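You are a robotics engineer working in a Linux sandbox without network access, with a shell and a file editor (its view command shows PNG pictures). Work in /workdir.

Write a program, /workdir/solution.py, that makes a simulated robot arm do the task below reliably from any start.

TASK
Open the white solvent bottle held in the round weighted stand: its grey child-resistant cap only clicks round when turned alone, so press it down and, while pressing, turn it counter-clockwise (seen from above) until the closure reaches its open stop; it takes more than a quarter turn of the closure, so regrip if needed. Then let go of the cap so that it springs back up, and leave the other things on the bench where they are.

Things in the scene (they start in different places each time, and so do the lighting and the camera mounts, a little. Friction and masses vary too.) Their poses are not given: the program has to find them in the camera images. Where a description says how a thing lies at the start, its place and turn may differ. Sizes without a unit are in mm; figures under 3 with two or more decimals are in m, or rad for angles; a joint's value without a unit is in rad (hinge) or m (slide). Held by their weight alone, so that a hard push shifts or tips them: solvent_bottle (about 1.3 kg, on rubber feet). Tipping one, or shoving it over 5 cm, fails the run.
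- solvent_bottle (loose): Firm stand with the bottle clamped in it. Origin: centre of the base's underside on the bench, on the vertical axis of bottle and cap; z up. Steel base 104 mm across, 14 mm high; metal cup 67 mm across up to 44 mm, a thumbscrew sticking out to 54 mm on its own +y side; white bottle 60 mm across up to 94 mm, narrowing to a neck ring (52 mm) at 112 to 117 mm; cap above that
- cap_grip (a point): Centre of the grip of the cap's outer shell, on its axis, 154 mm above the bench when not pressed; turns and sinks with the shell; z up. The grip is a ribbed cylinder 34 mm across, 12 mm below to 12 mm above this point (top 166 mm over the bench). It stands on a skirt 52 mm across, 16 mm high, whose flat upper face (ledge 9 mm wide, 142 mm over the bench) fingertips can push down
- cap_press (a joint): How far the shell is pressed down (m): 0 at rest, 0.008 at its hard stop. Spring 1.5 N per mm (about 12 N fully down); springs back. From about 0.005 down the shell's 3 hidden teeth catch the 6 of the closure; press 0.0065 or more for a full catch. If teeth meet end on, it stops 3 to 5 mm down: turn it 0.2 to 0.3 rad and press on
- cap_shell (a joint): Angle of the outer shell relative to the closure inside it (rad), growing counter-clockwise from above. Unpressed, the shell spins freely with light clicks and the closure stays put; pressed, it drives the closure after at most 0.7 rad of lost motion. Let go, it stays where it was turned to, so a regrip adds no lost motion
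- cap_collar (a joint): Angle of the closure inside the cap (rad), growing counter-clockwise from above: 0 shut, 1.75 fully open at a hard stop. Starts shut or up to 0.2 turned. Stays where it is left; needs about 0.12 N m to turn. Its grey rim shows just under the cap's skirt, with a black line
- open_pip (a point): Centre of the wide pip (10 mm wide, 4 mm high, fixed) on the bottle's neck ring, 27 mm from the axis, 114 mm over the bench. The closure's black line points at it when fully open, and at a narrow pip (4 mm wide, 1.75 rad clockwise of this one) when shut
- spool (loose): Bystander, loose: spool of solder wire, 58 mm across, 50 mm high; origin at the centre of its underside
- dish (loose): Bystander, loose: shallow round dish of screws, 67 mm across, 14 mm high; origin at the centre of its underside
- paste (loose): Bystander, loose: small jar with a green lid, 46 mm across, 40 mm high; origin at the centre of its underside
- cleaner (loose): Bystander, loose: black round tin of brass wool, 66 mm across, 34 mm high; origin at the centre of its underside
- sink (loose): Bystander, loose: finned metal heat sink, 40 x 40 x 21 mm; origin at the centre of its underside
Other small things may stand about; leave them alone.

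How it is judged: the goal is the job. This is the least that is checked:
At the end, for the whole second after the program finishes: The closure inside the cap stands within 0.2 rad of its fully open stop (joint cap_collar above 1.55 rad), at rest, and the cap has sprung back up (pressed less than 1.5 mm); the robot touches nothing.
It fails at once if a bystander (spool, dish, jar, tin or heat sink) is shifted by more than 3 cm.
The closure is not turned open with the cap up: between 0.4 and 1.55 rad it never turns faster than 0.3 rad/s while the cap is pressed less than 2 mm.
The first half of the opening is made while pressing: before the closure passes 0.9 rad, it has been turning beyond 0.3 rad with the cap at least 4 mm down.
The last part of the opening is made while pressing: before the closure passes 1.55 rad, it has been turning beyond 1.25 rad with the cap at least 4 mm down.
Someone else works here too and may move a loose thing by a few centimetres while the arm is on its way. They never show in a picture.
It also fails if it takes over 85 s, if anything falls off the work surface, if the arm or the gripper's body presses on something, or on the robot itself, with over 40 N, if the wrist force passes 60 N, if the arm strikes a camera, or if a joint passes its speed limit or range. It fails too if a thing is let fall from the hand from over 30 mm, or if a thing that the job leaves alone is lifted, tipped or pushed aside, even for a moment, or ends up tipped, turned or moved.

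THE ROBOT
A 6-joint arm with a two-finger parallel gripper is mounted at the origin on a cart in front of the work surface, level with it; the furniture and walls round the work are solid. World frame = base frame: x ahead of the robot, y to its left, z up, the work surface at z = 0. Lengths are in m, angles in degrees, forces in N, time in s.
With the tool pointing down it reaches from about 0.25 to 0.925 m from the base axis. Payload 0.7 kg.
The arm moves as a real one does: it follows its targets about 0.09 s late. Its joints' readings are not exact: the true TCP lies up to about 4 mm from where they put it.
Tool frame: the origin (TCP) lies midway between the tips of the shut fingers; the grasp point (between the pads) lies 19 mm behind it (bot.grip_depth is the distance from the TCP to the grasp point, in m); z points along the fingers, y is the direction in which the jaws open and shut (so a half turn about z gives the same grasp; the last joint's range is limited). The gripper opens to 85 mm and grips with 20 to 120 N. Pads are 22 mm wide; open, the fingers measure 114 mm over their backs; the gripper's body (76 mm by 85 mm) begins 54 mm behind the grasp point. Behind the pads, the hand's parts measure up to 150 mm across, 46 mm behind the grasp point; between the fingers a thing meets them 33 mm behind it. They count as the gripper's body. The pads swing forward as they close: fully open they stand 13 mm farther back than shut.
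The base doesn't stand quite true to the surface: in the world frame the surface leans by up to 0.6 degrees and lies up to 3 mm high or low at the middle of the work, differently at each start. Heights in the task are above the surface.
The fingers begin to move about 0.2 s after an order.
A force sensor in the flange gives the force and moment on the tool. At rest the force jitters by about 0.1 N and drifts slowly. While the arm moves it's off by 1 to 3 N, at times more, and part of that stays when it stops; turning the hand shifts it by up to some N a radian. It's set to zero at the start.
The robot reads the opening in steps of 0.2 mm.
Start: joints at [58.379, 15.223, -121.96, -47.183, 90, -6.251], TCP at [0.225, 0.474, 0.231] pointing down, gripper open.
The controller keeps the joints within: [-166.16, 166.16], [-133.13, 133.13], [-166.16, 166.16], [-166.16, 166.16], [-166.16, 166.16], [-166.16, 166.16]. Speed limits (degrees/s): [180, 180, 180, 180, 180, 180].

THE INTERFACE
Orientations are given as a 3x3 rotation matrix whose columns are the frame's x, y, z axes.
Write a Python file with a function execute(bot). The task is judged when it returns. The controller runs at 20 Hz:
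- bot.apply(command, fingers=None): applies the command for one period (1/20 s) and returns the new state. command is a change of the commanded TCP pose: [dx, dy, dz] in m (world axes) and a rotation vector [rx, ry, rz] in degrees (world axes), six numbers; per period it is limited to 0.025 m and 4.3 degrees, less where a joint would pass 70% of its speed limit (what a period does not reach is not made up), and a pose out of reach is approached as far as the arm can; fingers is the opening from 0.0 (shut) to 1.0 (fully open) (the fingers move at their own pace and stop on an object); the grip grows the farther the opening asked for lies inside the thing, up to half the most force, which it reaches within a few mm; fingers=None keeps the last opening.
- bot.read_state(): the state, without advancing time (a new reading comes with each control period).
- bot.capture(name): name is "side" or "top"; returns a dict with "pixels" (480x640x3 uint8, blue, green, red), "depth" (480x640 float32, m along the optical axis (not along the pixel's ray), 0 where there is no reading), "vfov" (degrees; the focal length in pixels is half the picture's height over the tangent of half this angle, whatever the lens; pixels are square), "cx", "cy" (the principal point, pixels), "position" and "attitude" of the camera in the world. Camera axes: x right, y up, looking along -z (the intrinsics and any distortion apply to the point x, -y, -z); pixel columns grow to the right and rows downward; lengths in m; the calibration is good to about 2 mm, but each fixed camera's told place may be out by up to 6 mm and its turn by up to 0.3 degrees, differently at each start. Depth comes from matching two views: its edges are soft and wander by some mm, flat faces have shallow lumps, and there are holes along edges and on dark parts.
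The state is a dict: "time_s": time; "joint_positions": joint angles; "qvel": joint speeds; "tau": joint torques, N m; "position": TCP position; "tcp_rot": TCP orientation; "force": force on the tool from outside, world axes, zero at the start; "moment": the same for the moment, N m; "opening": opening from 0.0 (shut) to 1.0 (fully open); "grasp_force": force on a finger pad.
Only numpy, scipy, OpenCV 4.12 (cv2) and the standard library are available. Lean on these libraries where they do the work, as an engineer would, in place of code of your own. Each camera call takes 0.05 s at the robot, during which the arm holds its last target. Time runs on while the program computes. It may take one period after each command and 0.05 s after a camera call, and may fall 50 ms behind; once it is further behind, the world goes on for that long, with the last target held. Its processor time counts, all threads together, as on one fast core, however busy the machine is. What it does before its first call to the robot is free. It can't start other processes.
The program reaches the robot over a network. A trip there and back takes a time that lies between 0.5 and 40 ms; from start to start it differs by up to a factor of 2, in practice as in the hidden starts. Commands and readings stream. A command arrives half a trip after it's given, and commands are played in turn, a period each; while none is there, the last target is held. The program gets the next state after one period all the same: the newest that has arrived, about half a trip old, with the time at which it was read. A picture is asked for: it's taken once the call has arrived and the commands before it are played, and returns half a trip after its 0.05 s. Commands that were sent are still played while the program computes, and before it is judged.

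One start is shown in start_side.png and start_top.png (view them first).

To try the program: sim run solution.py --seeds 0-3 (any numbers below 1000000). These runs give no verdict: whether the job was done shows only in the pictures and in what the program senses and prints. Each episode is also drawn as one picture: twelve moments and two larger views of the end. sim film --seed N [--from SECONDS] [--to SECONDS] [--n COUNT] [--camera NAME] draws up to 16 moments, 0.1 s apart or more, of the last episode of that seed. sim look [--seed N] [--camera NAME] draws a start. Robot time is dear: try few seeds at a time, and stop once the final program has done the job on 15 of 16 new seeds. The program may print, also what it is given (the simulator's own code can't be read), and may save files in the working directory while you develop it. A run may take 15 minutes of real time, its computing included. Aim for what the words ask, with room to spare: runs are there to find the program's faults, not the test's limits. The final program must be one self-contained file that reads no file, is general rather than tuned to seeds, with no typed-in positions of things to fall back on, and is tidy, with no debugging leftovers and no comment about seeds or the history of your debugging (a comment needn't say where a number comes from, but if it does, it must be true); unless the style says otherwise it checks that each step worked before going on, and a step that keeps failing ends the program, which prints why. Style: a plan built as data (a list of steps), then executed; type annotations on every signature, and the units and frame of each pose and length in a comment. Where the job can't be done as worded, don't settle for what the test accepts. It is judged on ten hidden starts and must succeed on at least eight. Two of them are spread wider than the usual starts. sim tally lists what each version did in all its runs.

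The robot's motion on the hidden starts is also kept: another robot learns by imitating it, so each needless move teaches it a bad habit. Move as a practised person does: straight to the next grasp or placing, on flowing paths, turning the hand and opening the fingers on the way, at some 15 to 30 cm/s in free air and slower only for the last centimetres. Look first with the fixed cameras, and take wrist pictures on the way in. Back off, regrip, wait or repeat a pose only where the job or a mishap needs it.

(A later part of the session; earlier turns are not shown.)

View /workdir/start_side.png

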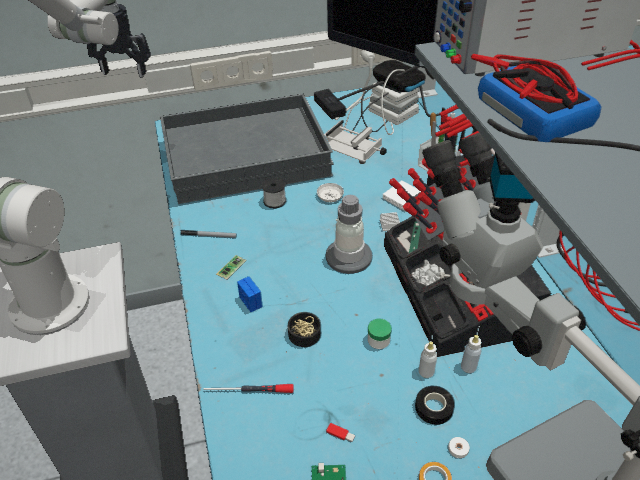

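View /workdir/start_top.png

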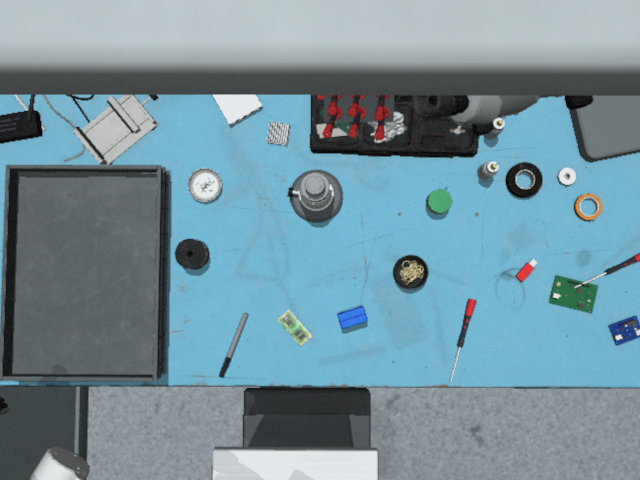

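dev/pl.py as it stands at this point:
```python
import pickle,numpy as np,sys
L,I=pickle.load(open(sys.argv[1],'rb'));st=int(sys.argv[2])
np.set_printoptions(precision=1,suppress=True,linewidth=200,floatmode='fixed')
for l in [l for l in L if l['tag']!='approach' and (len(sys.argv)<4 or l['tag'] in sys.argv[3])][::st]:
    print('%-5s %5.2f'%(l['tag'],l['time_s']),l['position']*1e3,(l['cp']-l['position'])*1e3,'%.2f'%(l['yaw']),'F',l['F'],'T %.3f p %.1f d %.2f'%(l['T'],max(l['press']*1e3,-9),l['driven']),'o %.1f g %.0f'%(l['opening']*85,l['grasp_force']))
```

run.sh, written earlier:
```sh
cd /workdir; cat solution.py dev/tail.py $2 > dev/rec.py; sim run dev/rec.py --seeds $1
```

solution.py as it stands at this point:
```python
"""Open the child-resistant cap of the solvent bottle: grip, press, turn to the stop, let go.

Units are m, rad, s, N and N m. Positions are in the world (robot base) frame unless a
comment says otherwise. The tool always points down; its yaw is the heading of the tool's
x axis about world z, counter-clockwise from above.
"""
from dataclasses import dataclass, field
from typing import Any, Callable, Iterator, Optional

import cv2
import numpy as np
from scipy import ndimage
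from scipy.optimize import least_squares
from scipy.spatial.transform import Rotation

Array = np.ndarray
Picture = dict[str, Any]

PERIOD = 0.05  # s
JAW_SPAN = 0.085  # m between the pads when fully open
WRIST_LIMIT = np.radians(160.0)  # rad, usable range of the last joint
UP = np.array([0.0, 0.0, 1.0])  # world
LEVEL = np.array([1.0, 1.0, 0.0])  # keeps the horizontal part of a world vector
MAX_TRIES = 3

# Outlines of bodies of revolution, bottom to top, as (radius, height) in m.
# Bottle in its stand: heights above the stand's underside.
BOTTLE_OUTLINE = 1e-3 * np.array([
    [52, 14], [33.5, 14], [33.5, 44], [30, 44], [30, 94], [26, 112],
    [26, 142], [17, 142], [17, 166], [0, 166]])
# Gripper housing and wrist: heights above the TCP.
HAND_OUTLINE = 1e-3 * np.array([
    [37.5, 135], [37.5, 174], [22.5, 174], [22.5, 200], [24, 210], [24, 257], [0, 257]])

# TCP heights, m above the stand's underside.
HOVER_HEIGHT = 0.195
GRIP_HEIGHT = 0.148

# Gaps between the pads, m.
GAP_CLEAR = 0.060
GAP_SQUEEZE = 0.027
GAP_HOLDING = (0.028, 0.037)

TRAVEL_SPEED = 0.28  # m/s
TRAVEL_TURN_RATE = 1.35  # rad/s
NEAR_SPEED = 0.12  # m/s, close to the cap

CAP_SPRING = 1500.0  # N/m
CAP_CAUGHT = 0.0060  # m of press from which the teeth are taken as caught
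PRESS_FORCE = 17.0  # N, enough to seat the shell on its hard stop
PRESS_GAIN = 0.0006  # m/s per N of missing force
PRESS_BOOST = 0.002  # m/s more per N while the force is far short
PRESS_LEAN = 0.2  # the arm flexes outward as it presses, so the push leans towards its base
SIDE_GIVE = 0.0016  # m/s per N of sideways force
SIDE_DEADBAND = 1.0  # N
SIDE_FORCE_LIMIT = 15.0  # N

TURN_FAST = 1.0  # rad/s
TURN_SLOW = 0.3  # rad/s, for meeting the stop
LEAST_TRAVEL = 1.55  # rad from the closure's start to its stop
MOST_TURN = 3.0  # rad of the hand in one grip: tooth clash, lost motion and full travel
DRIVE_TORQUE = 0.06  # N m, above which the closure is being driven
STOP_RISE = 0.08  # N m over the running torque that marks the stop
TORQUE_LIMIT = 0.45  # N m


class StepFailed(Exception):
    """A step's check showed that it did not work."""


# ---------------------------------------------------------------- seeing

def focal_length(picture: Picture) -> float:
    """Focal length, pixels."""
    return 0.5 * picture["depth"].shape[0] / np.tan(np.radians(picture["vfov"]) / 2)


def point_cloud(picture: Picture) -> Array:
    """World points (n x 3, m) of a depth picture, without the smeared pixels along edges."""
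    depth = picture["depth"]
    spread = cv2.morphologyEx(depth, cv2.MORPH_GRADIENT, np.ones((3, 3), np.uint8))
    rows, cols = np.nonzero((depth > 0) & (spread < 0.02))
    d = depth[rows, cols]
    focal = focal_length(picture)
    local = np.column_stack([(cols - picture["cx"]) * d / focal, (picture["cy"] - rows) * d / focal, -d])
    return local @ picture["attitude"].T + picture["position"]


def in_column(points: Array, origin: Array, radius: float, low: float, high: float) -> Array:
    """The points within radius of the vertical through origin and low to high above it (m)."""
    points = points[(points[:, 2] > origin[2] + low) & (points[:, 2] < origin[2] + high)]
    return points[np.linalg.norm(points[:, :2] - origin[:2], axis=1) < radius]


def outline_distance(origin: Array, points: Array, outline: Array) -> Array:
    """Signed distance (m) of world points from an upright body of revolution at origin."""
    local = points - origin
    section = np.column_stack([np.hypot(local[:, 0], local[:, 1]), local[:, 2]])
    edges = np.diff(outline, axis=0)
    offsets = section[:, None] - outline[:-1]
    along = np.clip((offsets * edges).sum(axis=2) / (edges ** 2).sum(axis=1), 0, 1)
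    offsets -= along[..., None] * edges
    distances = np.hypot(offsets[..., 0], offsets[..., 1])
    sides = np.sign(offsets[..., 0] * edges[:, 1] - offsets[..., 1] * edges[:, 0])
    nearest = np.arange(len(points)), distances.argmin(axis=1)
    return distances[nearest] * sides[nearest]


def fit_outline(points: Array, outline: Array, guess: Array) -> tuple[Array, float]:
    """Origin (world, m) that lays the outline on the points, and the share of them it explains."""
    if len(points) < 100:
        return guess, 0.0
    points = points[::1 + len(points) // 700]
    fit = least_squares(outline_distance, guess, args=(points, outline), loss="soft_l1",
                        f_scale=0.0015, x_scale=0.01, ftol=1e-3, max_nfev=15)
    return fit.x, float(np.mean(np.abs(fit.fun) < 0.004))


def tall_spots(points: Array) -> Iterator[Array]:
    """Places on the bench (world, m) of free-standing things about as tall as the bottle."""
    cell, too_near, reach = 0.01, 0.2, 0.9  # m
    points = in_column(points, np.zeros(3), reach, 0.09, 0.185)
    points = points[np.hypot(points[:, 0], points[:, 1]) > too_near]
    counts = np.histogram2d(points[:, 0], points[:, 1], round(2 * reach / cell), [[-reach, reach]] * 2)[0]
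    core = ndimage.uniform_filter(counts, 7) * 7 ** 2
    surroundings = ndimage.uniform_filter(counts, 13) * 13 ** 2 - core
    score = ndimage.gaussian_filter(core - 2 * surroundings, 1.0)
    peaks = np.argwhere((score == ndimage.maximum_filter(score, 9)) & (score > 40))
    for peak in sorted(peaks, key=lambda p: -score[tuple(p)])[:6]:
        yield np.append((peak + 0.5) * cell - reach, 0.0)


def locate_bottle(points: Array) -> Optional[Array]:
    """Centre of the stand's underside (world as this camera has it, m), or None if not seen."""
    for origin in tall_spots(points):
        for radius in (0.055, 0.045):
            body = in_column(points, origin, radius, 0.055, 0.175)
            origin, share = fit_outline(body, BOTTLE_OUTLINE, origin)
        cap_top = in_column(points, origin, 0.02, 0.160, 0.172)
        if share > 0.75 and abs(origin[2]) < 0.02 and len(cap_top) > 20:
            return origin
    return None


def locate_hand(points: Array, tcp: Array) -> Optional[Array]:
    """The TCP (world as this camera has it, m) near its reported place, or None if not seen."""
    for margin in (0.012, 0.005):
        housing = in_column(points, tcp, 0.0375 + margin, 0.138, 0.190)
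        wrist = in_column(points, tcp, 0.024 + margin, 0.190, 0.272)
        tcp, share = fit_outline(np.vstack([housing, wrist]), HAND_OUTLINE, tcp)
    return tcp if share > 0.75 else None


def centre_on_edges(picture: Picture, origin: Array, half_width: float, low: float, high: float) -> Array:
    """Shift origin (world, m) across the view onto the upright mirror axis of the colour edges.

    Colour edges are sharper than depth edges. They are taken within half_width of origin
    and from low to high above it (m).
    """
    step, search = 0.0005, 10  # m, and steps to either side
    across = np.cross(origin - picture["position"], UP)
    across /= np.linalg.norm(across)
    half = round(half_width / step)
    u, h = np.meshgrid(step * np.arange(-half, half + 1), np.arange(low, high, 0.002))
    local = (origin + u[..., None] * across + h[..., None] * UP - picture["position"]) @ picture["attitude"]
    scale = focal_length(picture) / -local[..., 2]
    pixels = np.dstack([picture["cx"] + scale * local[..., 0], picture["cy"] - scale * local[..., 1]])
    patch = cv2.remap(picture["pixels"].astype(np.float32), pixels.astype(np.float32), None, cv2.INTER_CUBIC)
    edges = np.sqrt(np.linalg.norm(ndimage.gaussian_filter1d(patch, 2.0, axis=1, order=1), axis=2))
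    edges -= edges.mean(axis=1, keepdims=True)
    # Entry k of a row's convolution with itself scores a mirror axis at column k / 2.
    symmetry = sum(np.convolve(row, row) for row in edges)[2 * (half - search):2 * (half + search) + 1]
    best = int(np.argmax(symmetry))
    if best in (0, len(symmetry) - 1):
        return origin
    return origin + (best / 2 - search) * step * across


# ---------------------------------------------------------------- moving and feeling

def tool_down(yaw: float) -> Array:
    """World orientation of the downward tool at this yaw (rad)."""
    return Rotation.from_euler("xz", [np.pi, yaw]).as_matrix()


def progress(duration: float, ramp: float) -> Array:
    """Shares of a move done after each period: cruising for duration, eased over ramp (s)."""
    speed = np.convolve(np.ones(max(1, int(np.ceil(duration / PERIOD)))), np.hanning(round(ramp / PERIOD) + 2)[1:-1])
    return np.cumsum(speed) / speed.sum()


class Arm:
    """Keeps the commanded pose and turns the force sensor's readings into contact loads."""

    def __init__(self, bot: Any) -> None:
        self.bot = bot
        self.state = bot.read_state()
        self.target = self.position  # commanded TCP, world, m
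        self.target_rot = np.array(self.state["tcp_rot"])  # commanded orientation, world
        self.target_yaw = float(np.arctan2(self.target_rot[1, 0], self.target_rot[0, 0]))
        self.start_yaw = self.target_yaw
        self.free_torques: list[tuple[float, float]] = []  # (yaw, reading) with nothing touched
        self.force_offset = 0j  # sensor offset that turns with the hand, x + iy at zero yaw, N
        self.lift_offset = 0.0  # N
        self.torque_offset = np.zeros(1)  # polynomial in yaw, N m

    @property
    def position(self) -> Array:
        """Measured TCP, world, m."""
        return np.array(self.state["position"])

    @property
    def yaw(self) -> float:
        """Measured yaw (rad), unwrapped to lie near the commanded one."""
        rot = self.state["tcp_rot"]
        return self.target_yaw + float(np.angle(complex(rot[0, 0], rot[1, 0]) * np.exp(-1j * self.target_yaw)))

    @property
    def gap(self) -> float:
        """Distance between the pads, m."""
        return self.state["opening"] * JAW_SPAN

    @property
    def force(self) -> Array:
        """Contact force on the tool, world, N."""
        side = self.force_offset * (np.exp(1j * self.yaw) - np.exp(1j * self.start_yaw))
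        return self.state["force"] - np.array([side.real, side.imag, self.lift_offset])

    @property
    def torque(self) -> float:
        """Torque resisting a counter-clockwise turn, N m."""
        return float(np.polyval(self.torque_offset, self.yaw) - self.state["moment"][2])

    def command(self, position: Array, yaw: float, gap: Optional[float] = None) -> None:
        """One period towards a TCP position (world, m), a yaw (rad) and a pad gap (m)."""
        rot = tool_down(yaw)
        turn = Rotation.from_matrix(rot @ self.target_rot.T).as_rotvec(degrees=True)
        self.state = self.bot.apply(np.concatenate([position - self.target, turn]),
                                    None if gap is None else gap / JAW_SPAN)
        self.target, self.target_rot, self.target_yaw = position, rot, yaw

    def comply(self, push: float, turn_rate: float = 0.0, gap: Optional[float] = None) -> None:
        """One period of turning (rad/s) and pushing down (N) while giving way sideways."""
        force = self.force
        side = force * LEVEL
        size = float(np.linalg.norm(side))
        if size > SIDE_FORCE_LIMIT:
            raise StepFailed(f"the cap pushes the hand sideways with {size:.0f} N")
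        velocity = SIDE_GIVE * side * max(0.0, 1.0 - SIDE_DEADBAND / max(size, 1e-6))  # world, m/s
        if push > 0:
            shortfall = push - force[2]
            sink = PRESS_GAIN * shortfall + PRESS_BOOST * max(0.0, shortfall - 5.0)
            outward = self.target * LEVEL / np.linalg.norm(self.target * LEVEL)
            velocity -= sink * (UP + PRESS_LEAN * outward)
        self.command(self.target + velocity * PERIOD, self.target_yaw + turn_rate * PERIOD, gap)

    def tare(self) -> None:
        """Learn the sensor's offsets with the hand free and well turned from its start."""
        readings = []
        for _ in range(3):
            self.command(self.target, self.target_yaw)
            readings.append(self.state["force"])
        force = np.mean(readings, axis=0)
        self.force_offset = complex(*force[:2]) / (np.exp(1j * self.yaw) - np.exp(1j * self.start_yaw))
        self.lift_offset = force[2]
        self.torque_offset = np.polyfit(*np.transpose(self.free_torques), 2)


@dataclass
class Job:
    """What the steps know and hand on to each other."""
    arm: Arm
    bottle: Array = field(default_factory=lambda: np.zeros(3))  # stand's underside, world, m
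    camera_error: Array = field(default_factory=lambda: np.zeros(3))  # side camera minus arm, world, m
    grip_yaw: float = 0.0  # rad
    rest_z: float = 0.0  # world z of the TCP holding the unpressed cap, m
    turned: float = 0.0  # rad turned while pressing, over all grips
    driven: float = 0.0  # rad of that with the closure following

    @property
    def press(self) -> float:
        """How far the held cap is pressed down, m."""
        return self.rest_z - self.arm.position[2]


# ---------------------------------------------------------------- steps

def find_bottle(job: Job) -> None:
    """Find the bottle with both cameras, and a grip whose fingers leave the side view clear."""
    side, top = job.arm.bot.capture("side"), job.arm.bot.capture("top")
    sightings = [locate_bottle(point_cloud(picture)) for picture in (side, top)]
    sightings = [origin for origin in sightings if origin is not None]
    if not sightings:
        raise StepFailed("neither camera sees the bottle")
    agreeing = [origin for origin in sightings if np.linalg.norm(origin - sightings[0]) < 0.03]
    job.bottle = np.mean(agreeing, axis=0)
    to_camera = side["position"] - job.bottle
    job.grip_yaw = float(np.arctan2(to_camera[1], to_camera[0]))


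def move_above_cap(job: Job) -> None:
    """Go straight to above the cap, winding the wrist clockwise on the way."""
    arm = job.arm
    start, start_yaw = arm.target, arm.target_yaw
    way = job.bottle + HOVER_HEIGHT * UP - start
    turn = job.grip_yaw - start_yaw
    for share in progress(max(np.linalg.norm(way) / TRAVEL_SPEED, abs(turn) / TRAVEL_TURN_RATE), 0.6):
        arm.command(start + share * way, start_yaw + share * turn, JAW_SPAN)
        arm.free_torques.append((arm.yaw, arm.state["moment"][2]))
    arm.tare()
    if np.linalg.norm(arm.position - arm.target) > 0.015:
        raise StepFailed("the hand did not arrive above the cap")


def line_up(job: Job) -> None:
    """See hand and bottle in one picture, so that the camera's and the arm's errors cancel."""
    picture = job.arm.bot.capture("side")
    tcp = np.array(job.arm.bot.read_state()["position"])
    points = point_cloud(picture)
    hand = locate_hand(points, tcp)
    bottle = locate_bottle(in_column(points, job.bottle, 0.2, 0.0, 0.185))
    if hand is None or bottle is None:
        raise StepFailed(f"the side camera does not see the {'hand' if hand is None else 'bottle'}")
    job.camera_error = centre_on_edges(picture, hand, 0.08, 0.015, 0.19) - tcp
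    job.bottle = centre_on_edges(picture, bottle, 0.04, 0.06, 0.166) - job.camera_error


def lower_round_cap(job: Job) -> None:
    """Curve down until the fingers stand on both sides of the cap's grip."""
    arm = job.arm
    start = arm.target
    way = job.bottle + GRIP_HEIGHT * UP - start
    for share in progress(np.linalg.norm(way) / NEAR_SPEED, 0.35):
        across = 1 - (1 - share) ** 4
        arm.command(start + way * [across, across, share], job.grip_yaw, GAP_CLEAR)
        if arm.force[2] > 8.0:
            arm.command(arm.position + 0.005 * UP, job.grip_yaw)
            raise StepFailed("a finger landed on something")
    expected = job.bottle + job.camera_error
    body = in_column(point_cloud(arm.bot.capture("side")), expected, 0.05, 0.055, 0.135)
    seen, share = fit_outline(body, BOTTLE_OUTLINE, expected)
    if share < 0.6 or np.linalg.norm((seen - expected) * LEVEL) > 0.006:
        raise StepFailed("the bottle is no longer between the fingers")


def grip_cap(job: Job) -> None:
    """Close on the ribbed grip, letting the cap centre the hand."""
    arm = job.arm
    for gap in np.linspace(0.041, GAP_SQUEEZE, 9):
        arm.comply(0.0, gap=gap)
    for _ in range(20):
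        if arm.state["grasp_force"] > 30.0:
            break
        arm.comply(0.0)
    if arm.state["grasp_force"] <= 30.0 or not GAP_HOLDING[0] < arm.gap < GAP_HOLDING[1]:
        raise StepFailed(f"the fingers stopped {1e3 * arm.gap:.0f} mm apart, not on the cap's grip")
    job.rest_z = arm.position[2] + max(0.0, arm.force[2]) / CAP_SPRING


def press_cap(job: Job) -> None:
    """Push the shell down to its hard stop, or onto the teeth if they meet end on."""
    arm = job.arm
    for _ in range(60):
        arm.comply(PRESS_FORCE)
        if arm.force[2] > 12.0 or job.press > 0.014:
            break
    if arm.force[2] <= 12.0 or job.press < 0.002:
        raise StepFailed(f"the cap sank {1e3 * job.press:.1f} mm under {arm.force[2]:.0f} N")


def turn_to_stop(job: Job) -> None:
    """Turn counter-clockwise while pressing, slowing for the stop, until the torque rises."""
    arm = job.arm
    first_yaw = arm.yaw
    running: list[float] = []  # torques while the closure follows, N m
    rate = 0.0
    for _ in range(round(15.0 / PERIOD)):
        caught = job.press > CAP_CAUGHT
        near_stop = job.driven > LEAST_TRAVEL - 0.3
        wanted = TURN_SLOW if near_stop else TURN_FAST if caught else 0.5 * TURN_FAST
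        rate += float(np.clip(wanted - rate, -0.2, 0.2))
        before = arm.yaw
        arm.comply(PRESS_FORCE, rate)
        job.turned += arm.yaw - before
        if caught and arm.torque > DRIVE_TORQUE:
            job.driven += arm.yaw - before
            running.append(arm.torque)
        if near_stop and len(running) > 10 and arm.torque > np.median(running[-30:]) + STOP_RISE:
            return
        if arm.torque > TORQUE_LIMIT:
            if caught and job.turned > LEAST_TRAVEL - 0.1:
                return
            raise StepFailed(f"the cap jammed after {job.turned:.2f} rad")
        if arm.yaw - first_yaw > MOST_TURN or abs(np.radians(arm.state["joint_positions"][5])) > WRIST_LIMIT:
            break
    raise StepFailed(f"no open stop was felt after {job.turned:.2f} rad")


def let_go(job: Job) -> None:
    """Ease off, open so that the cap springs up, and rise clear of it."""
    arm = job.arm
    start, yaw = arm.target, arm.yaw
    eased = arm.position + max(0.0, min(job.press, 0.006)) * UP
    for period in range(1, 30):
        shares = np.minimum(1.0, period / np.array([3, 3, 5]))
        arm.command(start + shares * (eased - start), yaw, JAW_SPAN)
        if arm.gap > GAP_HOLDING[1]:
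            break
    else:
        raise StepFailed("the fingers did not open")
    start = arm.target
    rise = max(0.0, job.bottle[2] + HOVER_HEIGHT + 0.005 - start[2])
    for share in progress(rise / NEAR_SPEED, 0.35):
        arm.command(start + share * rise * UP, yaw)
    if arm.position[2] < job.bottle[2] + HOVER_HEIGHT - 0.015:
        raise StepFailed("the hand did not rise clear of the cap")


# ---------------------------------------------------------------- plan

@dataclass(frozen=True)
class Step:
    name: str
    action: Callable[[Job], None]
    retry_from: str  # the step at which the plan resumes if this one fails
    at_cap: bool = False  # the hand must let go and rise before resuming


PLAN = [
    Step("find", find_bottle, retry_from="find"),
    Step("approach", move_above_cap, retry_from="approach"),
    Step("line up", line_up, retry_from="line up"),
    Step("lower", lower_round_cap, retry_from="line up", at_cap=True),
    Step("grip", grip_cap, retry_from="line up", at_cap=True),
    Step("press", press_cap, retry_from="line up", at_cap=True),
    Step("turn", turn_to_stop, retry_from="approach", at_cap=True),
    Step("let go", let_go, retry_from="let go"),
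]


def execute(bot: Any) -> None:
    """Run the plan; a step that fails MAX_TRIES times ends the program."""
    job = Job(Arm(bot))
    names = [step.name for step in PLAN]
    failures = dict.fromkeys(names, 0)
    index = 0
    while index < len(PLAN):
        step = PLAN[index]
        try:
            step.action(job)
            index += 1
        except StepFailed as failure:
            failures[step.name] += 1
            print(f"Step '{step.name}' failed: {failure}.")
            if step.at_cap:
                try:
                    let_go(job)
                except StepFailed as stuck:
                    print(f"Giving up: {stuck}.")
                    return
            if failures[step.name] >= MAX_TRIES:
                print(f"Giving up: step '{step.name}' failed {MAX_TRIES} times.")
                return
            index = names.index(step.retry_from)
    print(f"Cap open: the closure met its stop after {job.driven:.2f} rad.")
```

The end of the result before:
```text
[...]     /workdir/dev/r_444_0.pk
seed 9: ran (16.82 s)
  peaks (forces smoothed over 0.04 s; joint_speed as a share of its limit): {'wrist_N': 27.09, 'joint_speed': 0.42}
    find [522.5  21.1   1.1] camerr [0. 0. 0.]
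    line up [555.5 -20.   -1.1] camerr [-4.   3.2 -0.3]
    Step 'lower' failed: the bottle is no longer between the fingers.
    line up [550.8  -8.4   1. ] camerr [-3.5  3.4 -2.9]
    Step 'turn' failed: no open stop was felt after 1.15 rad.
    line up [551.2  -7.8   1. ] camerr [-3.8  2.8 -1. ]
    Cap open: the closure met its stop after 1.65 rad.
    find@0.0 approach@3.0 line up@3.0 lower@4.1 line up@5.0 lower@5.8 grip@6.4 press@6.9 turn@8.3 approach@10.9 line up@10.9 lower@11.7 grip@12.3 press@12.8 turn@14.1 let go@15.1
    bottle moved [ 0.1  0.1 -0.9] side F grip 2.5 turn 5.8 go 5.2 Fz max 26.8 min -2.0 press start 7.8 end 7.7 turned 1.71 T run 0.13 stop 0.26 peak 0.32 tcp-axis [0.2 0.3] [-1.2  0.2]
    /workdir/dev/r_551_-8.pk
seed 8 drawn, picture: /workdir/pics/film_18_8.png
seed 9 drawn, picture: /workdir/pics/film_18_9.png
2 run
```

```bash
cd /workdir; python3 - <<'E'
s=open('solution.py').read()
def r(a,b):
    global s
    assert a in s,a
    s=s.replace(a,b)
r('''Units are m, rad, s, N and N m. Positions are in the world (robot base) frame unless a
comment says otherwise. The tool''','''Units are m, rad, s, N and N m, and positions are in the world (robot base) frame, unless a
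comment says otherwise. The tool''')
r('''    speed = np.convolve(np.ones(max(1, int(np.ceil(duration / PERIOD)))), np.hanning(round(ramp / PERIOD) + 2)[1:-1])
''','''    cruise = np.ones(max(1, int(np.ceil(duration / PERIOD))))
    speed = np.convolve(cruise, np.hanning(round(ramp / PERIOD) + 2)[1:-1])
''')
r("as (radius, height) in m.","as (radius, height) in m (typed in mm).")
r("LEAST_TRAVEL = 1.55  # rad from","LEAST_TRAVEL = 1.55  # least rad from")
r("GAP_SQUEEZE = 0.027","GAP_NEAR = 0.041\nGAP_SQUEEZE = 0.027")
r("np.linspace(0.041,","np.linspace(GAP_NEAR,")
r("< 0.004))","< 0.004))  # within 4 mm")
r("(spread < 0.02))","(spread < 0.02))  # m of depth over 3 pixels")
r("    for radius in (0.055, 0.045):","    for radius in (0.055, 0.045):  # m; heights below are m above the stand's underside")
r("    for margin in (0.012, 0.005):","    for margin in (0.012, 0.005):  # m; heights below are m above the TCP")
r("< 0.03]","< 0.03]  # m")
r("arm.target) > 0.015:","arm.target) > 0.015:  # m")
r("> 0.006:","> 0.006:  # m")
r("arm.force[2] > 8.0:","arm.force[2] > 8.0:  # N")
r("job.press > 0.014:","job.press > 0.014:  # N, m")
r("min(job.press, 0.006)) * UP","min(job.press, 0.006)) * UP  # world, m")
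r("+ 0.005 - start[2])","+ 0.005 - start[2])  # m")
r("HOVER_HEIGHT * UP - start\n","HOVER_HEIGHT * UP - start  # world, m\n")
r("GRIP_HEIGHT * UP - start\n","GRIP_HEIGHT * UP - start  # world, m\n")
r("job.bottle + job.camera_error\n","job.bottle + job.camera_error  # world as the side camera has it, m\n")
r("class Step:\n",'class Step:\n    """One entry of the plan; its action raises StepFailed if its check fails."""\n')
open('solution.py','w').write(s)
E
python3 -m py_compile solution.py; rm dev/r_*; bash dev/run.sh 100-111 | grep -v -e printed -e drawn -e '@' -e .pk
```

```text
seed 100: ran (10.77 s, 0.12 s of it while the program computed)
  peaks (forces smoothed over 0.04 s; joint_speed as a share of its limit): {'wrist_N': 19.14, 'joint_speed': 0.31}
    find [606.9 -87.6  -2.6] camerr [0. 0. 0.]
    line up [607.9 -81.   -1.5] camerr [-1.8 -1.4 -4.2]
    Cap open: the closure met its stop after 1.64 rad.
    bottle moved [0.5 0.2 0.2] side F grip 2.1 turn 5.0 go 4.0 Fz max 19.8 min -1.4 press start 8.4 end 8.5 turned 1.88 T run 0.12 stop 0.27 peak 0.34 tcp-axis [-0.2  0.3] [1.  1.4]
seed 101: ran (10.49 s, 0.12 s of it while the program computed)
  peaks (forces smoothed over 0.04 s; joint_speed as a share of its limit): {'wrist_N': 20.49, 'joint_speed': 0.31}
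    find [531.3 -10.9  -3.8] camerr [0. 0. 0.]
    line up [529.1  -7.3  -3.5] camerr [-0.1 -5.2 -0.2]
    Cap open: the closure met its stop after 1.73 rad.
    bottle moved [ 0.3 -0.9  1.1] side F grip 3.0 turn 5.2 go 2.6 Fz max 19.8 min -2.1 press start 7.7 end 7.9 turned 1.79 T run 0.15 stop 0.26 peak 0.29 tcp-axis [-0.8  0.5] [-0.1  1.3]
seed 102: ran (10.57 s, 0.13 s of it while the program computed)
  peaks (forces smoothed over 0.04 s; joint_speed as a share of its limit): {'wrist_N': 25.07, 'joint_speed': 0.31}
    find [502.9 126.3  -3.2] camerr [0. 0. 0.]
    line up [497.4 128.5  -1.1] camerr [ 1.2 -7.9 -5.9]
    Cap open: the closure met its stop after 1.67 rad.
    bottle moved [0.6 0.1 0.8] side F grip 2.3 turn 6.5 go 4.7 Fz max 22.0 min -2.1 press start 8.0 end 8.0 turned 2.06 T run 0.14 stop 0.24 peak 0.30 tcp-axis [-0.1  0.3] [2.2 3.5]
seed 103: ran (10.72 s, 0.15 s of it while the program computed)
  peaks (forces smoothed over 0.04 s; joint_speed as a share of its limit): {'wrist_N': 20.77, 'joint_speed': 0.31}
    find [448.5 -49.7  -1.9] camerr [0. 0. 0.]
    line up [450.2 -57.   -4.5] camerr [-6.8  6.5  7. ]
    Cap open: the closure met its stop after 1.63 rad.
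    bottle moved [ 0.9  0.7 -0.2] side F grip 3.2 turn 5.7 go 5.9 Fz max 22.0 min -1.8 press start 8.0 end 8.2 turned 2.32 T run 0.13 stop 0.28 peak 0.32 tcp-axis [-0.2  0.1] [-0.3  0.1]
seed 104: ran (10.79 s, 0.12 s of it while the program computed)
  peaks (forces smoothed over 0.04 s; joint_speed as a share of its limit): {'wrist_N': 20.94, 'joint_speed': 0.31}
    find [638.3   6.2  -3.6] camerr [0. 0. 0.]
    line up [ 6.411e+02  5.800e+00 -2.000e-01] camerr [-2.2 -0.4 -0.3]
    Cap open: the closure met its stop after 1.75 rad.
    bottle moved [-0.2  0.9 -0.3] side F grip 1.5 turn 7.9 go 2.1 Fz max 20.9 min -1.5 press start 8.4 end 8.6 turned 1.85 T run 0.12 stop 0.25 peak 0.32 tcp-axis [-0.1  0.2] [2.1 2. ]
seed 105: ran (10.95 s, 0.12 s of it while the program computed)
  peaks (forces smoothed over 0.04 s; joint_speed as a share of its limit): {'wrist_N': 25.28, 'joint_speed': 0.31}
    find [ 601.5 -119.    -1.2] camerr [0. 0. 0.]
    line up [ 596.8 -119.7    1.9] camerr [ 4.  -3.  -3.6]
    Cap open: the closure met its stop after 1.69 rad.
    bottle moved [ 2.1 -0.1  2. ] side F grip 3.4 turn 7.6 go 3.6 Fz max 24.5 min -2.0 press start 7.6 end 7.9 turned 1.92 T run 0.14 stop 0.27 peak 0.34 tcp-axis [-0.3  0.3] [1.7 2.1]
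seed 106: ran (10.76 s, 0.12 s of it while the program computed)
  peaks (forces smoothed over 0.04 s; joint_speed as a share of its limit): {'wrist_N': 22.09, 'joint_speed': 0.31}
    find [536.1  12.1  -2.4] camerr [0. 0. 0.]
    line up [535.5  15.4  -1.5] camerr [ 1.3 -0.6 -5.4]
    Cap open: the closure met its stop after 1.63 rad.
    bottle moved [0.4 0.7 0.8] side F grip 2.8 turn 4.8 go 4.4 Fz max 20.7 min -2.7 press start 7.7 end 7.8 turned 2.32 T run 0.12 stop 0.26 peak 0.35 tcp-axis [-0.7  0.3] [-0.9  0.7]
seed 107: ran (10.87 s, 0.07 s of it while the program computed)
  peaks (forces smoothed over 0.04 s; joint_speed as a share of its limit): {'wrist_N': 23.92, 'joint_speed': 0.31}
    find [464.  -17.9  -3.2] camerr [0. 0. 0.]
    line up [464.8 -13.6   0.6] camerr [-3.3 -1.4 -3.7]
    Cap open: the closure met its stop after 1.70 rad.
    bottle moved [ 1.9 -0.6 -0.2] side F grip 4.8 turn 4.7 go 5.4 Fz max 23.0 min -1.4 press start 7.8 end 8.2 turned 2.39 T run 0.10 stop 0.26 peak 0.36 tcp-axis [-1.   0.4] [-1.1  1.2]
seed 108: ran (11.28 s, 0.05 s of it while the program computed)
  peaks (forces smoothed over 0.04 s; joint_speed as a share of its limit): {'wrist_N': 26.68, 'joint_speed': 0.31}
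    find [498.7 -44.7   6.2] camerr [0. 0. 0.]
    line up [495.1 -37.5   2.3] camerr [ 7.2 -4.   6.5]
    Cap open: the closure met its stop after 1.79 rad.
    bottle moved [ 0.1  0.2 -0.4] side F grip 3.5 turn 5.9 go 5.6 Fz max 25.7 min -1.5 press start 7.9 end 8.0 turned 2.44 T run 0.14 stop 0.23 peak 0.30 tcp-axis [-1.   0.4] [-4.  -3.2]
seed 109: ran (10.88 s, 0.08 s of it while the program computed)
  peaks (forces smoothed over 0.04 s; joint_speed as a share of its limit): {'wrist_N': 20.61, 'joint_speed': 0.31}
    find [481.1  62.5   6.5] camerr [0. 0. 0.]
    line up [482.2  66.6   2.1] camerr [3.2 2.2 1.3]
    Cap open: the closure met its stop after 1.69 rad.
    bottle moved [ 0.2 -0.4 -0.7] side F grip 3.1 turn 5.1 go 5.3 Fz max 19.1 min -1.6 press start 8.2 end 8.5 turned 2.33 T run 0.15 stop 0.28 peak 0.29 tcp-axis [-0.6  0.3] [-1.4 -0.5]
seed 110: ran (10.69 s, 0.06 s of it while the program computed)
  peaks (forces smoothed over 0.04 s; joint_speed as a share of its limit): {'wrist_N': 23.47, 'joint_speed': 0.31}
    find [ 519.2 -109.6   -0.7] camerr [0. 0. 0.]
    line up [ 5.210e+02 -1.049e+02 -4.000e-01] camerr [ 2.9 -5.6  1.3]
    Cap open: the closure met its stop after 1.76 rad.
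    bottle moved [ 1.8  0.9 -0.6] side F grip 3.0 turn 4.7 go 4.6 Fz max 21.6 min -1.1 press start 8.5 end 8.7 turned 1.77 T run 0.13 stop 0.28 peak 0.31 tcp-axis [-0.4  0.4] [1.2 1.8]
seed 111: ran (10.84 s, 0.05 s of it while the program computed)
  peaks (forces smoothed over 0.04 s; joint_speed as a share of its limit): {'wrist_N': 24.37, 'joint_speed': 0.31}
    find [480.9  29.1   2.3] camerr [0. 0. 0.]
    line up [477.6  35.    3.8] camerr [ 6.1 -3.8  4.6]
    Cap open: the closure met its stop after 1.69 rad.
    bottle moved [-1.3  0.5  0.1] side F grip 3.1 turn 4.4 go 5.9 Fz max 24.7 min -2.0 press start 8.2 end 8.3 turned 2.38 T run 0.13 stop 0.26 peak 0.32 tcp-axis [-0.7  0.3] [-0.9  1.4]
12 run
```

```bash
cd /workdir; cat > dev/e.py <<'E'
import sys,pickle,glob,numpy as np,cv2
sys.path.insert(0,'.');import solution as S
T=[];D=[]
for fn in sorted(glob.glob('dev/r_*.pk')):
    L,I=pickle.load(open(fn,'rb'));C=I[-1];b=S.locate_bottle(S.point_cloud(I[0]));f=S.focal_length(C)
    q=(b+[0,0,.135]-C['position'])@C['attitude'];u=int(C['cx']+f*q[0]/-q[2]);v=int(C['cy']-f*q[1]/-q[2])
    T.append(np.hstack([cv2.resize(X['pixels'][v-28:v+26,u-20:u+20],None,fx=5,fy=5,interpolation=cv2.INTER_CUBIC) for X in(I[0],C)]))
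    D.append(cv2.absdiff(C['pixels'],I[0]['pixels'])[140:400,150:550])
g=lambda T:np.vstack([np.hstack(T[i:i+4]) for i in(0,4,8)])
cv2.imwrite('dev/a.png',g(T));cv2.imwrite('dev/b.png',cv2.convertScaleAbs(g(D),alpha=2))
E
python3 dev/e.py; mkdir -p dev/old; mv dev/r_* dev/old
cat > dev/inj.py <<'E'

def _p(job):
    for i in range(9): job.arm.comply(0.0,0.4)
    for i in range(3): job.arm.comply(0.0)
    press_cap(job)
PLAN[5]=Step('press',_p,'line up',True)
E
bash dev/run.sh 110 dev/inj.py; python3 dev/pl.py dev/r_*.pk 2 turn; sim run solution.py --seeds 112-115
```

View /workdir/dev/a.png

View /workdir/dev/b.png

```text
seed 110: ran (11.99 s, 0.06 s of it while the program computed)
  peaks (forces smoothed over 0.04 s; joint_speed as a share of its limit): {'wrist_N': 28.13, 'joint_speed': 0.31}
  printed:
    find [ 519.2 -109.6   -0.7] camerr [0. 0. 0.]
    line up [ 5.210e+02 -1.049e+02 -4.000e-01] camerr [ 2.9 -5.6  1.3]
    Cap open: the closure met its stop after 1.81 rad.
    find@0.0 approach@3.2 line up@3.2 lower@4.0 grip@4.7 press@5.6 turn@9.2 let go@10.3
    bottle moved [ 1.2 -0.7 -1.1] side F grip 3.0 turn 8.7 go 6.4 Fz max 28.7 min -1.6 press start 4.8 end 8.6 turned 2.64 T run 0.13 stop 0.27 peak 0.36 tcp-axis [-0.2  0.4] [0.6 2.9]
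    /workdir/dev/r_521_-105.pk
seed 110 drawn, picture: /workdir/pics/film_31_110.png
1 run
turn   5.60 [ 521.0 -104.6  144.0] [-2.3  0.2 -6.3] -1.60 F [-3.2  2.1 16.0] T -0.010 p 4.8 d 0.00 o 31.5 g 62
turn   5.70 [ 521.3 -104.7  143.0] [-3.3  0.6 -5.1] -1.60 F [-8.2  3.0 25.2] T -0.011 p 5.9 d 0.00 o 31.5 g 63
turn   5.80 [ 521.1 -104.6  142.8] [-3.9  0.8 -4.5] -1.57 F [-4.4  1.1 21.2] T -0.068 p 6.0 d 0.00 o 31.5 g 63
turn   5.90 [ 520.6 -104.4  142.5] [-3.7  0.7 -4.1] -1.52 F [ 3.8 -0.6  9.3] T -0.008 p 6.4 d 0.00 o 31.5 g 61
turn   6.00 [ 520.6 -104.4  142.5] [-3.4  0.7 -5.3] -1.43 F [ 4.6 -1.1  8.0] T -0.011 p 6.3 d 0.00 o 31.5 g 61
turn   6.10 [ 520.9 -104.5  142.2] [-3.4  0.8 -6.3] -1.33 F [3.7 1.2 9.7] T 0.005 p 6.6 d 0.00 o 31.5 g 61
turn   6.20 [ 521.1 -104.5  141.0] [-3.4  1.0 -6.1] -1.23 F [ 3.5  2.1 10.4] T 0.018 p 7.8 d 0.00 o 31.5 g 62
turn   6.30 [ 521.4 -104.6  140.3] [-3.5  1.3 -6.0] -1.13 F [ 0.3  2.8 17.2] T 0.010 p 8.6 d 0.00 o 31.5 g 62
turn   6.40 [ 521.8 -104.5  140.2] [-4.1  1.3 -5.8] -1.03 F [-4.4  2.3 22.2] T 0.000 p 8.7 d 0.00 o 31.5 g 63
turn   6.50 [ 521.8 -104.4  140.2] [-4.5  1.5 -5.6] -0.93 F [-0.2  2.1 20.3] T 0.009 p 8.6 d 0.00 o 31.5 g 63
turn   6.60 [ 521.8 -104.2  140.2] [-4.4  1.4 -5.4] -0.83 F [ 1.5  0.3 19.6] T -0.005 p 8.6 d 0.00 o 31.5 g 63
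turn   6.70 [ 521.9 -104.1  140.2] [-4.3  1.3 -5.3] -0.73 F [ 1.4  1.9 18.4] T 0.067 p 8.6 d 0.05 o 31.5 g 62
turn   6.80 [ 521.9 -104.0  140.2] [-4.2  1.4 -5.2] -0.63 F [ 1.6  3.0 18.6] T 0.142 p 8.6 d 0.15 o 31.5 g 63
turn   6.90 [ 521.9 -103.8  140.2] [-4.1  1.4 -5.0] -0.53 F [ 1.4  1.4 19.5] T 0.148 p 8.6 d 0.25 o 31.5 g 63
turn   7.00 [ 522.0 -103.6  140.2] [-4.0  1.3 -4.9] -0.43 F [ 1.6  2.2 18.7] T 0.136 p 8.6 d 0.35 o 31.5 g 63
turn   7.10 [ 522.0 -103.5  140.2] [-3.8  1.4 -4.8] -0.33 F [ 2.9  1.7 17.9] T 0.142 p 8.6 d 0.45 o 31.5 g 63
turn   7.20 [ 522.0 -103.3  140.2] [-3.5  1.4 -4.7] -0.23 F [ 1.4  0.3 18.7] T 0.147 p 8.6 d 0.55 o 31.5 g 63
turn   7.30 [ 522.1 -103.2  140.2] [-3.3  1.2 -4.6] -0.13 F [ 2.5 -0.2 18.2] T 0.134 p 8.6 d 0.65 o 31.5 g 63
turn   7.40 [ 522.1 -103.1  140.2] [-3.1  1.1 -4.5] -0.03 F [ 1.9  1.3 18.7] T 0.130 p 8.6 d 0.75 o 31.5 g 63
turn   7.50 [ 522.1 -102.9  140.2] [-2.9  1.1 -4.4] 0.07 F [ 2.8  1.3 17.8] T 0.130 p 8.6 d 0.85 o 31.5 g 63
turn   7.60 [ 522.1 -102.8  140.2] [-2.7  1.1 -4.3] 0.17 F [ 1.3  0.4 20.8] T 0.127 p 8.6 d 0.95 o 31.5 g 63
turn   7.70 [ 522.1 -102.6  140.2] [-2.5  0.9 -4.0] 0.27 F [ 0.9  0.7 22.4] T 0.134 p 8.7 d 1.05 o 31.5 g 63
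turn   7.80 [ 522.1 -102.5  140.1] [-2.4  0.9 -3.6] 0.37 F [-0.3  1.4 23.3] T 0.121 p 8.7 d 1.15 o 31.5 g 63
turn   7.90 [ 522.1 -102.4  140.1] [-2.4  0.8 -3.2] 0.47 F [-0.4  1.9 25.6] T 0.133 p 8.8 d 1.25 o 31.5 g 63
turn   8.00 [ 522.1 -102.3  140.0] [-2.4  0.9 -2.6] 0.57 F [-2.7  2.9 28.7] T 0.126 p 8.8 d 1.35 o 31.5 g 63
turn   8.10 [ 522.0 -102.2  140.1] [-2.4  1.0 -1.9] 0.66 F [-1.3  1.3 25.5] T 0.127 p 8.8 d 1.44 o 31.5 g 63
turn   8.20 [ 521.7 -102.1  140.2] [-2.0  0.9 -1.6] 0.71 F [ 3.1 -0.2 19.7] T 0.118 p 8.6 d 1.49 o 31.5 g 63
turn   8.30 [ 521.7 -102.1  140.2] [-1.7  0.8 -1.6] 0.75 F [ 2.5 -1.3 18.1] T 0.125 p 8.6 d 1.52 o 31.5 g 62
turn   8.40 [ 521.7 -102.1  140.2] [-1.5  0.8 -1.5] 0.78 F [ 0.3  1.1 18.3] T 0.118 p 8.6 d 1.56 o 31.5 g 63
turn   8.50 [ 521.7 -102.1  140.2] [-1.5  0.8 -1.4] 0.81 F [-0.4  1.4 20.0] T 0.129 p 8.7 d 1.59 o 31.5 g 63
turn   8.60 [ 521.7 -102.1  140.2] [-1.4  0.8 -1.2] 0.84 F [ 0.1  0.9 20.2] T 0.126 p 8.7 d 1.62 o 31.5 g 63
turn   8.70 [ 521.7 -102.1  140.2] [-1.3  0.8 -1.0] 0.87 F [ 1.2  0.1 18.9] T 0.124 p 8.6 d 1.65 o 31.5 g 62
turn   8.80 [ 521.6 -102.1  140.2] [-1.2  0.8 -1.0] 0.90 F [ 1.7  0.5 16.6] T 0.124 p 8.6 d 1.68 o 31.5 g 62
turn   8.90 [ 521.6 -102.1  140.2] [-1.1  0.8 -1.0] 0.93 F [ 2.3  0.1 17.1] T 0.123 p 8.6 d 1.71 o 31.5 g 62
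turn   9.00 [ 521.6 -102.1  140.2] [-0.9  0.8 -0.9] 0.96 F [ 1.0  1.3 18.0] T 0.123 p 8.6 d 1.73 o 31.5 g 62
turn   9.10 [ 521.6 -102.0  140.2] [-0.9  0.8 -0.9] 0.99 F [ 0.3 -0.1 18.3] T 0.136 p 8.6 d 1.76 o 31.5 g 62
turn   9.20 [ 521.6 -101.9  140.2] [-0.9  0.7 -0.8] 1.02 F [-0.3  0.1 18.9] T 0.189 p 8.6 d 1.79 o 31.5 g 63
seed 112: ran (10.66 s)
  peaks (forces smoothed over 0.04 s; joint_speed as a share of its limit): {'wrist_N': 26.19, 'joint_speed': 0.31}
  printed:
    Cap open: the closure met its stop after 1.83 rad.
seed 113: ran (10.21 s)
  peaks (forces smoothed over 0.04 s; joint_speed as a share of its limit): {'wrist_N': 20.81, 'joint_speed': 0.31}
  printed:
    Cap open: the closure met its stop after 1.69 rad.
seed 114: ran (10.44 s)
  peaks (forces smoothed over 0.04 s; joint_speed as a share of its limit): {'wrist_N': 18.12, 'joint_speed': 0.31}
  printed:
    Cap open: the closure met its stop after 1.70 rad.
seed 115: ran (10.84 s)
  peaks (forces smoothed over 0.04 s; joint_speed as a share of its limit): {'wrist_N': 29.75, 'joint_speed': 0.31}
  printed:
    Cap open: the closure met its stop after 1.83 rad.
seed 112 drawn, picture: /workdir/pics/film_35_112.png
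seed 113 drawn, picture: /workdir/pics/film_35_113.png
seed 114 drawn, picture: /workdir/pics/film_35_114.png
seed 115 drawn, picture: /workdir/pics/film_35_115.png
4 run
```

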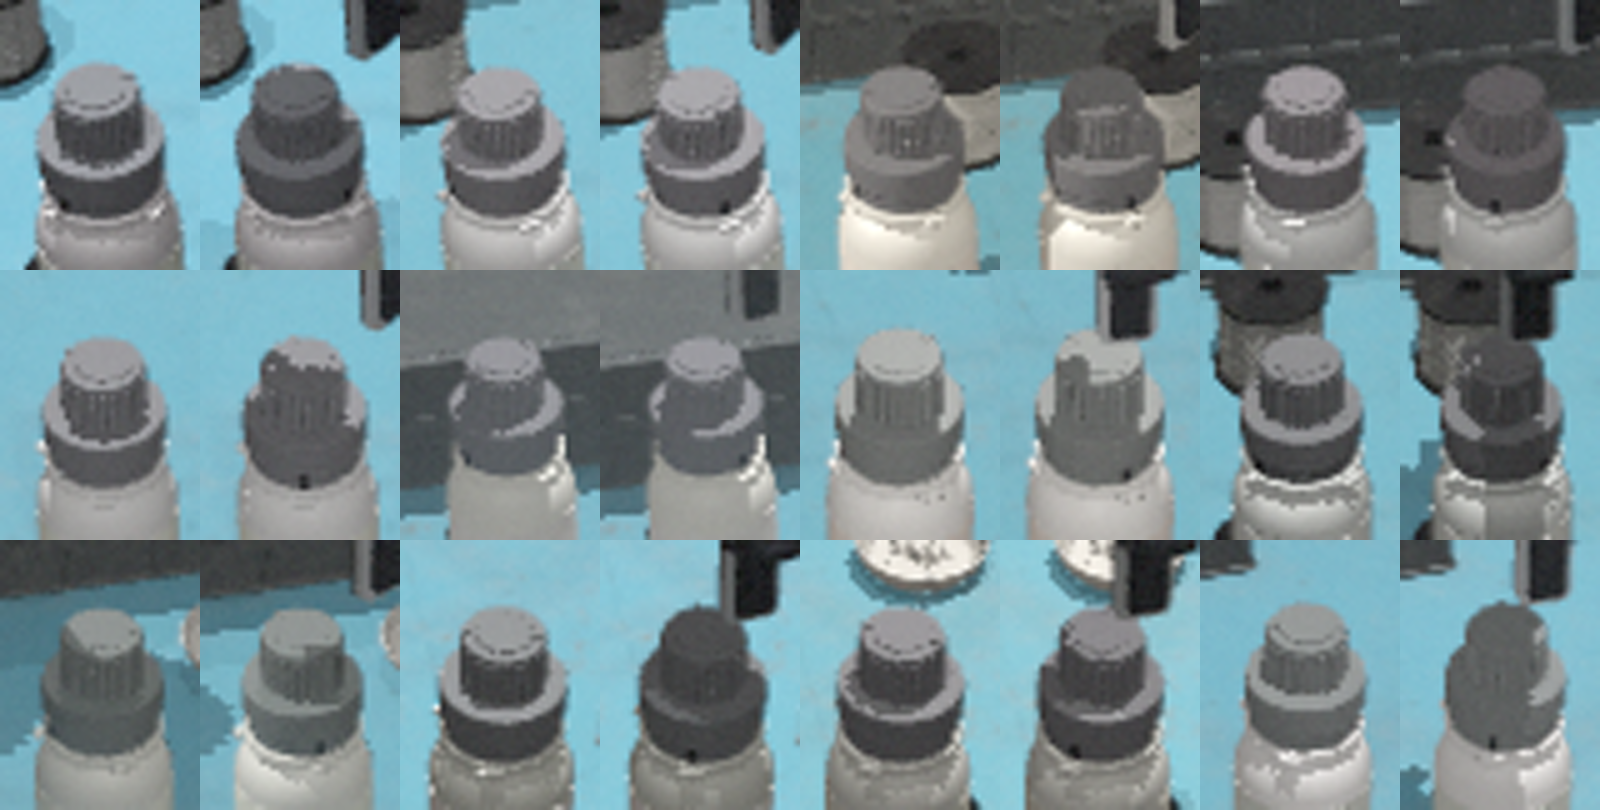

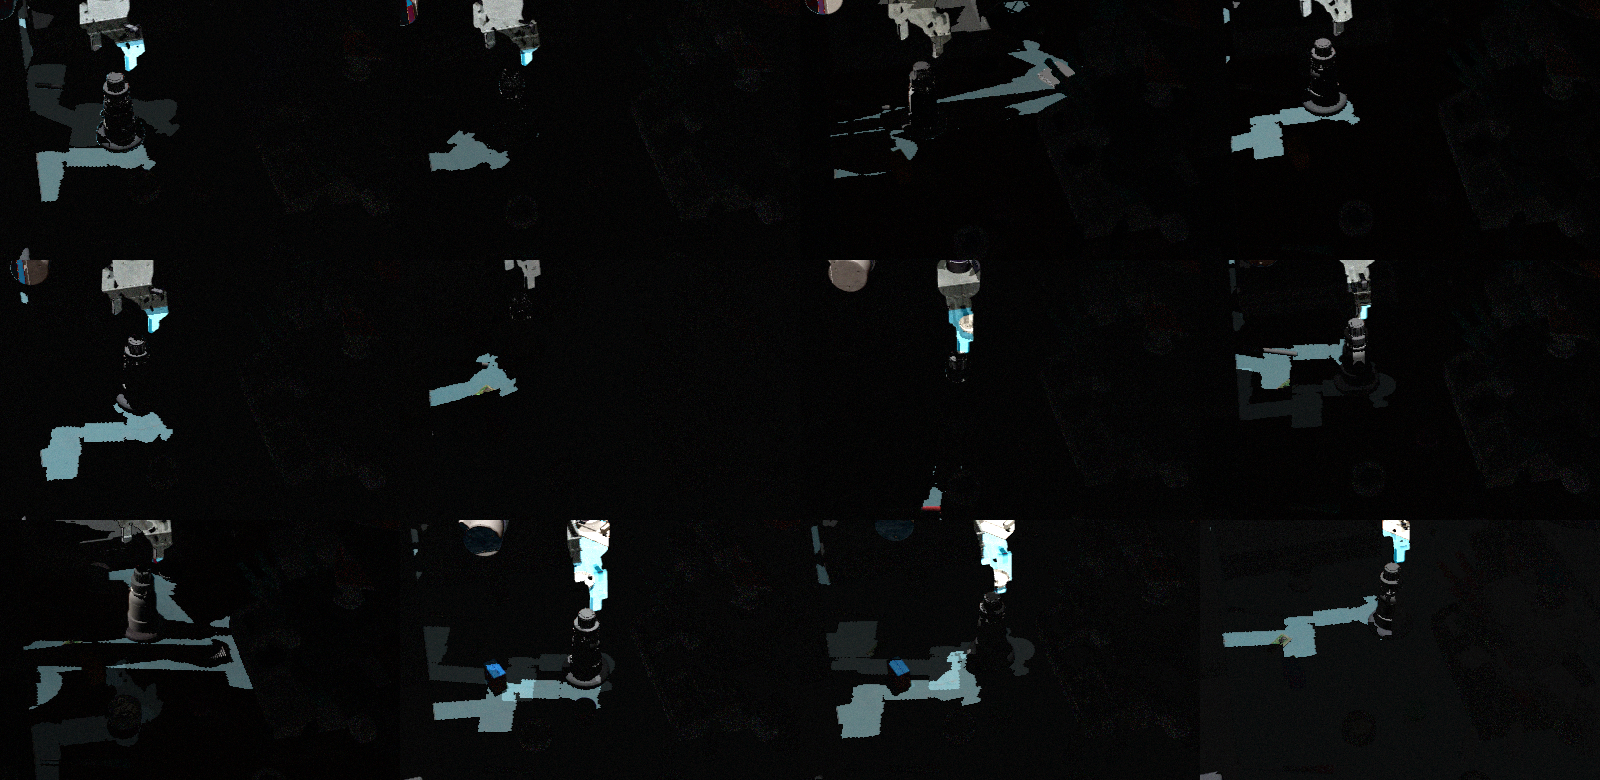

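```bash
cd /workdir; sim tally; rm -rf __pycache__; grep -nE "open\(|seed|pickle|debug" solution.py; wc -l solution.py
```

View /workdir/pics/film_35_115.png

```text
version 1, dev/grab.py: 6 runs, on seeds 0-5; peak wrist force 0 N, highest fall 0 mm, largest shift of a thing to be left alone 0 mm
version 2, dev/exp.py: 1 runs, on seeds 0; peak wrist force 19 N, highest fall 0 mm, largest shift of a thing to be left alone 0 mm
version 3, dev/rec.py: 3 runs, on seeds 0-2; peak wrist force 26 N, highest fall 0 mm, largest shift of a thing to be left alone 0 mm
version 4, dev/rec.py: 6 runs, on seeds 2-7; peak wrist force 29 N, highest fall 0 mm, largest shift of a thing to be left alone 0 mm
version 5, dev/rec.py: 2 runs, on seeds 8-9; peak wrist force 27 N, highest fall 0 mm, largest shift of a thing to be left alone 0 mm
version 6, dev/rec.py: 12 runs, on seeds 100-111; peak wrist force 27 N, highest fall 0 mm, largest shift of a thing to be left alone 0 mm
version 7, dev/rec.py: 1 runs, on seeds 110; peak wrist force 28 N, highest fall 0 mm, largest shift of a thing to be left alone 0 mm
version 8, solution.py as it stands: 4 runs, on seeds 112-115; peak wrist force 30 N, highest fall 0 mm, largest shift of a thing to be left alone 0 mm
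468 solution.py
```

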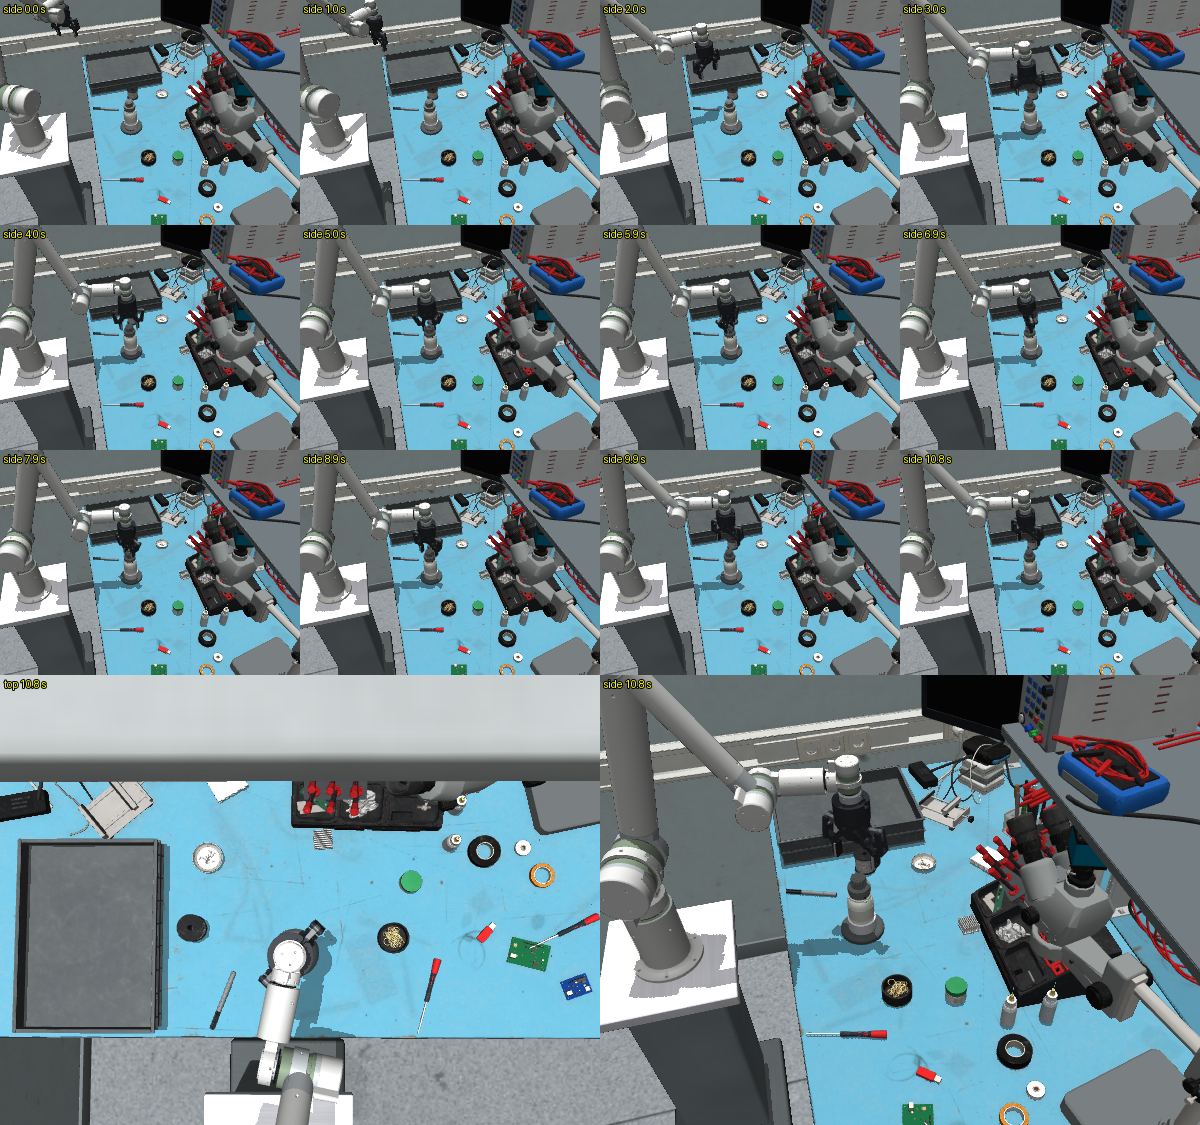

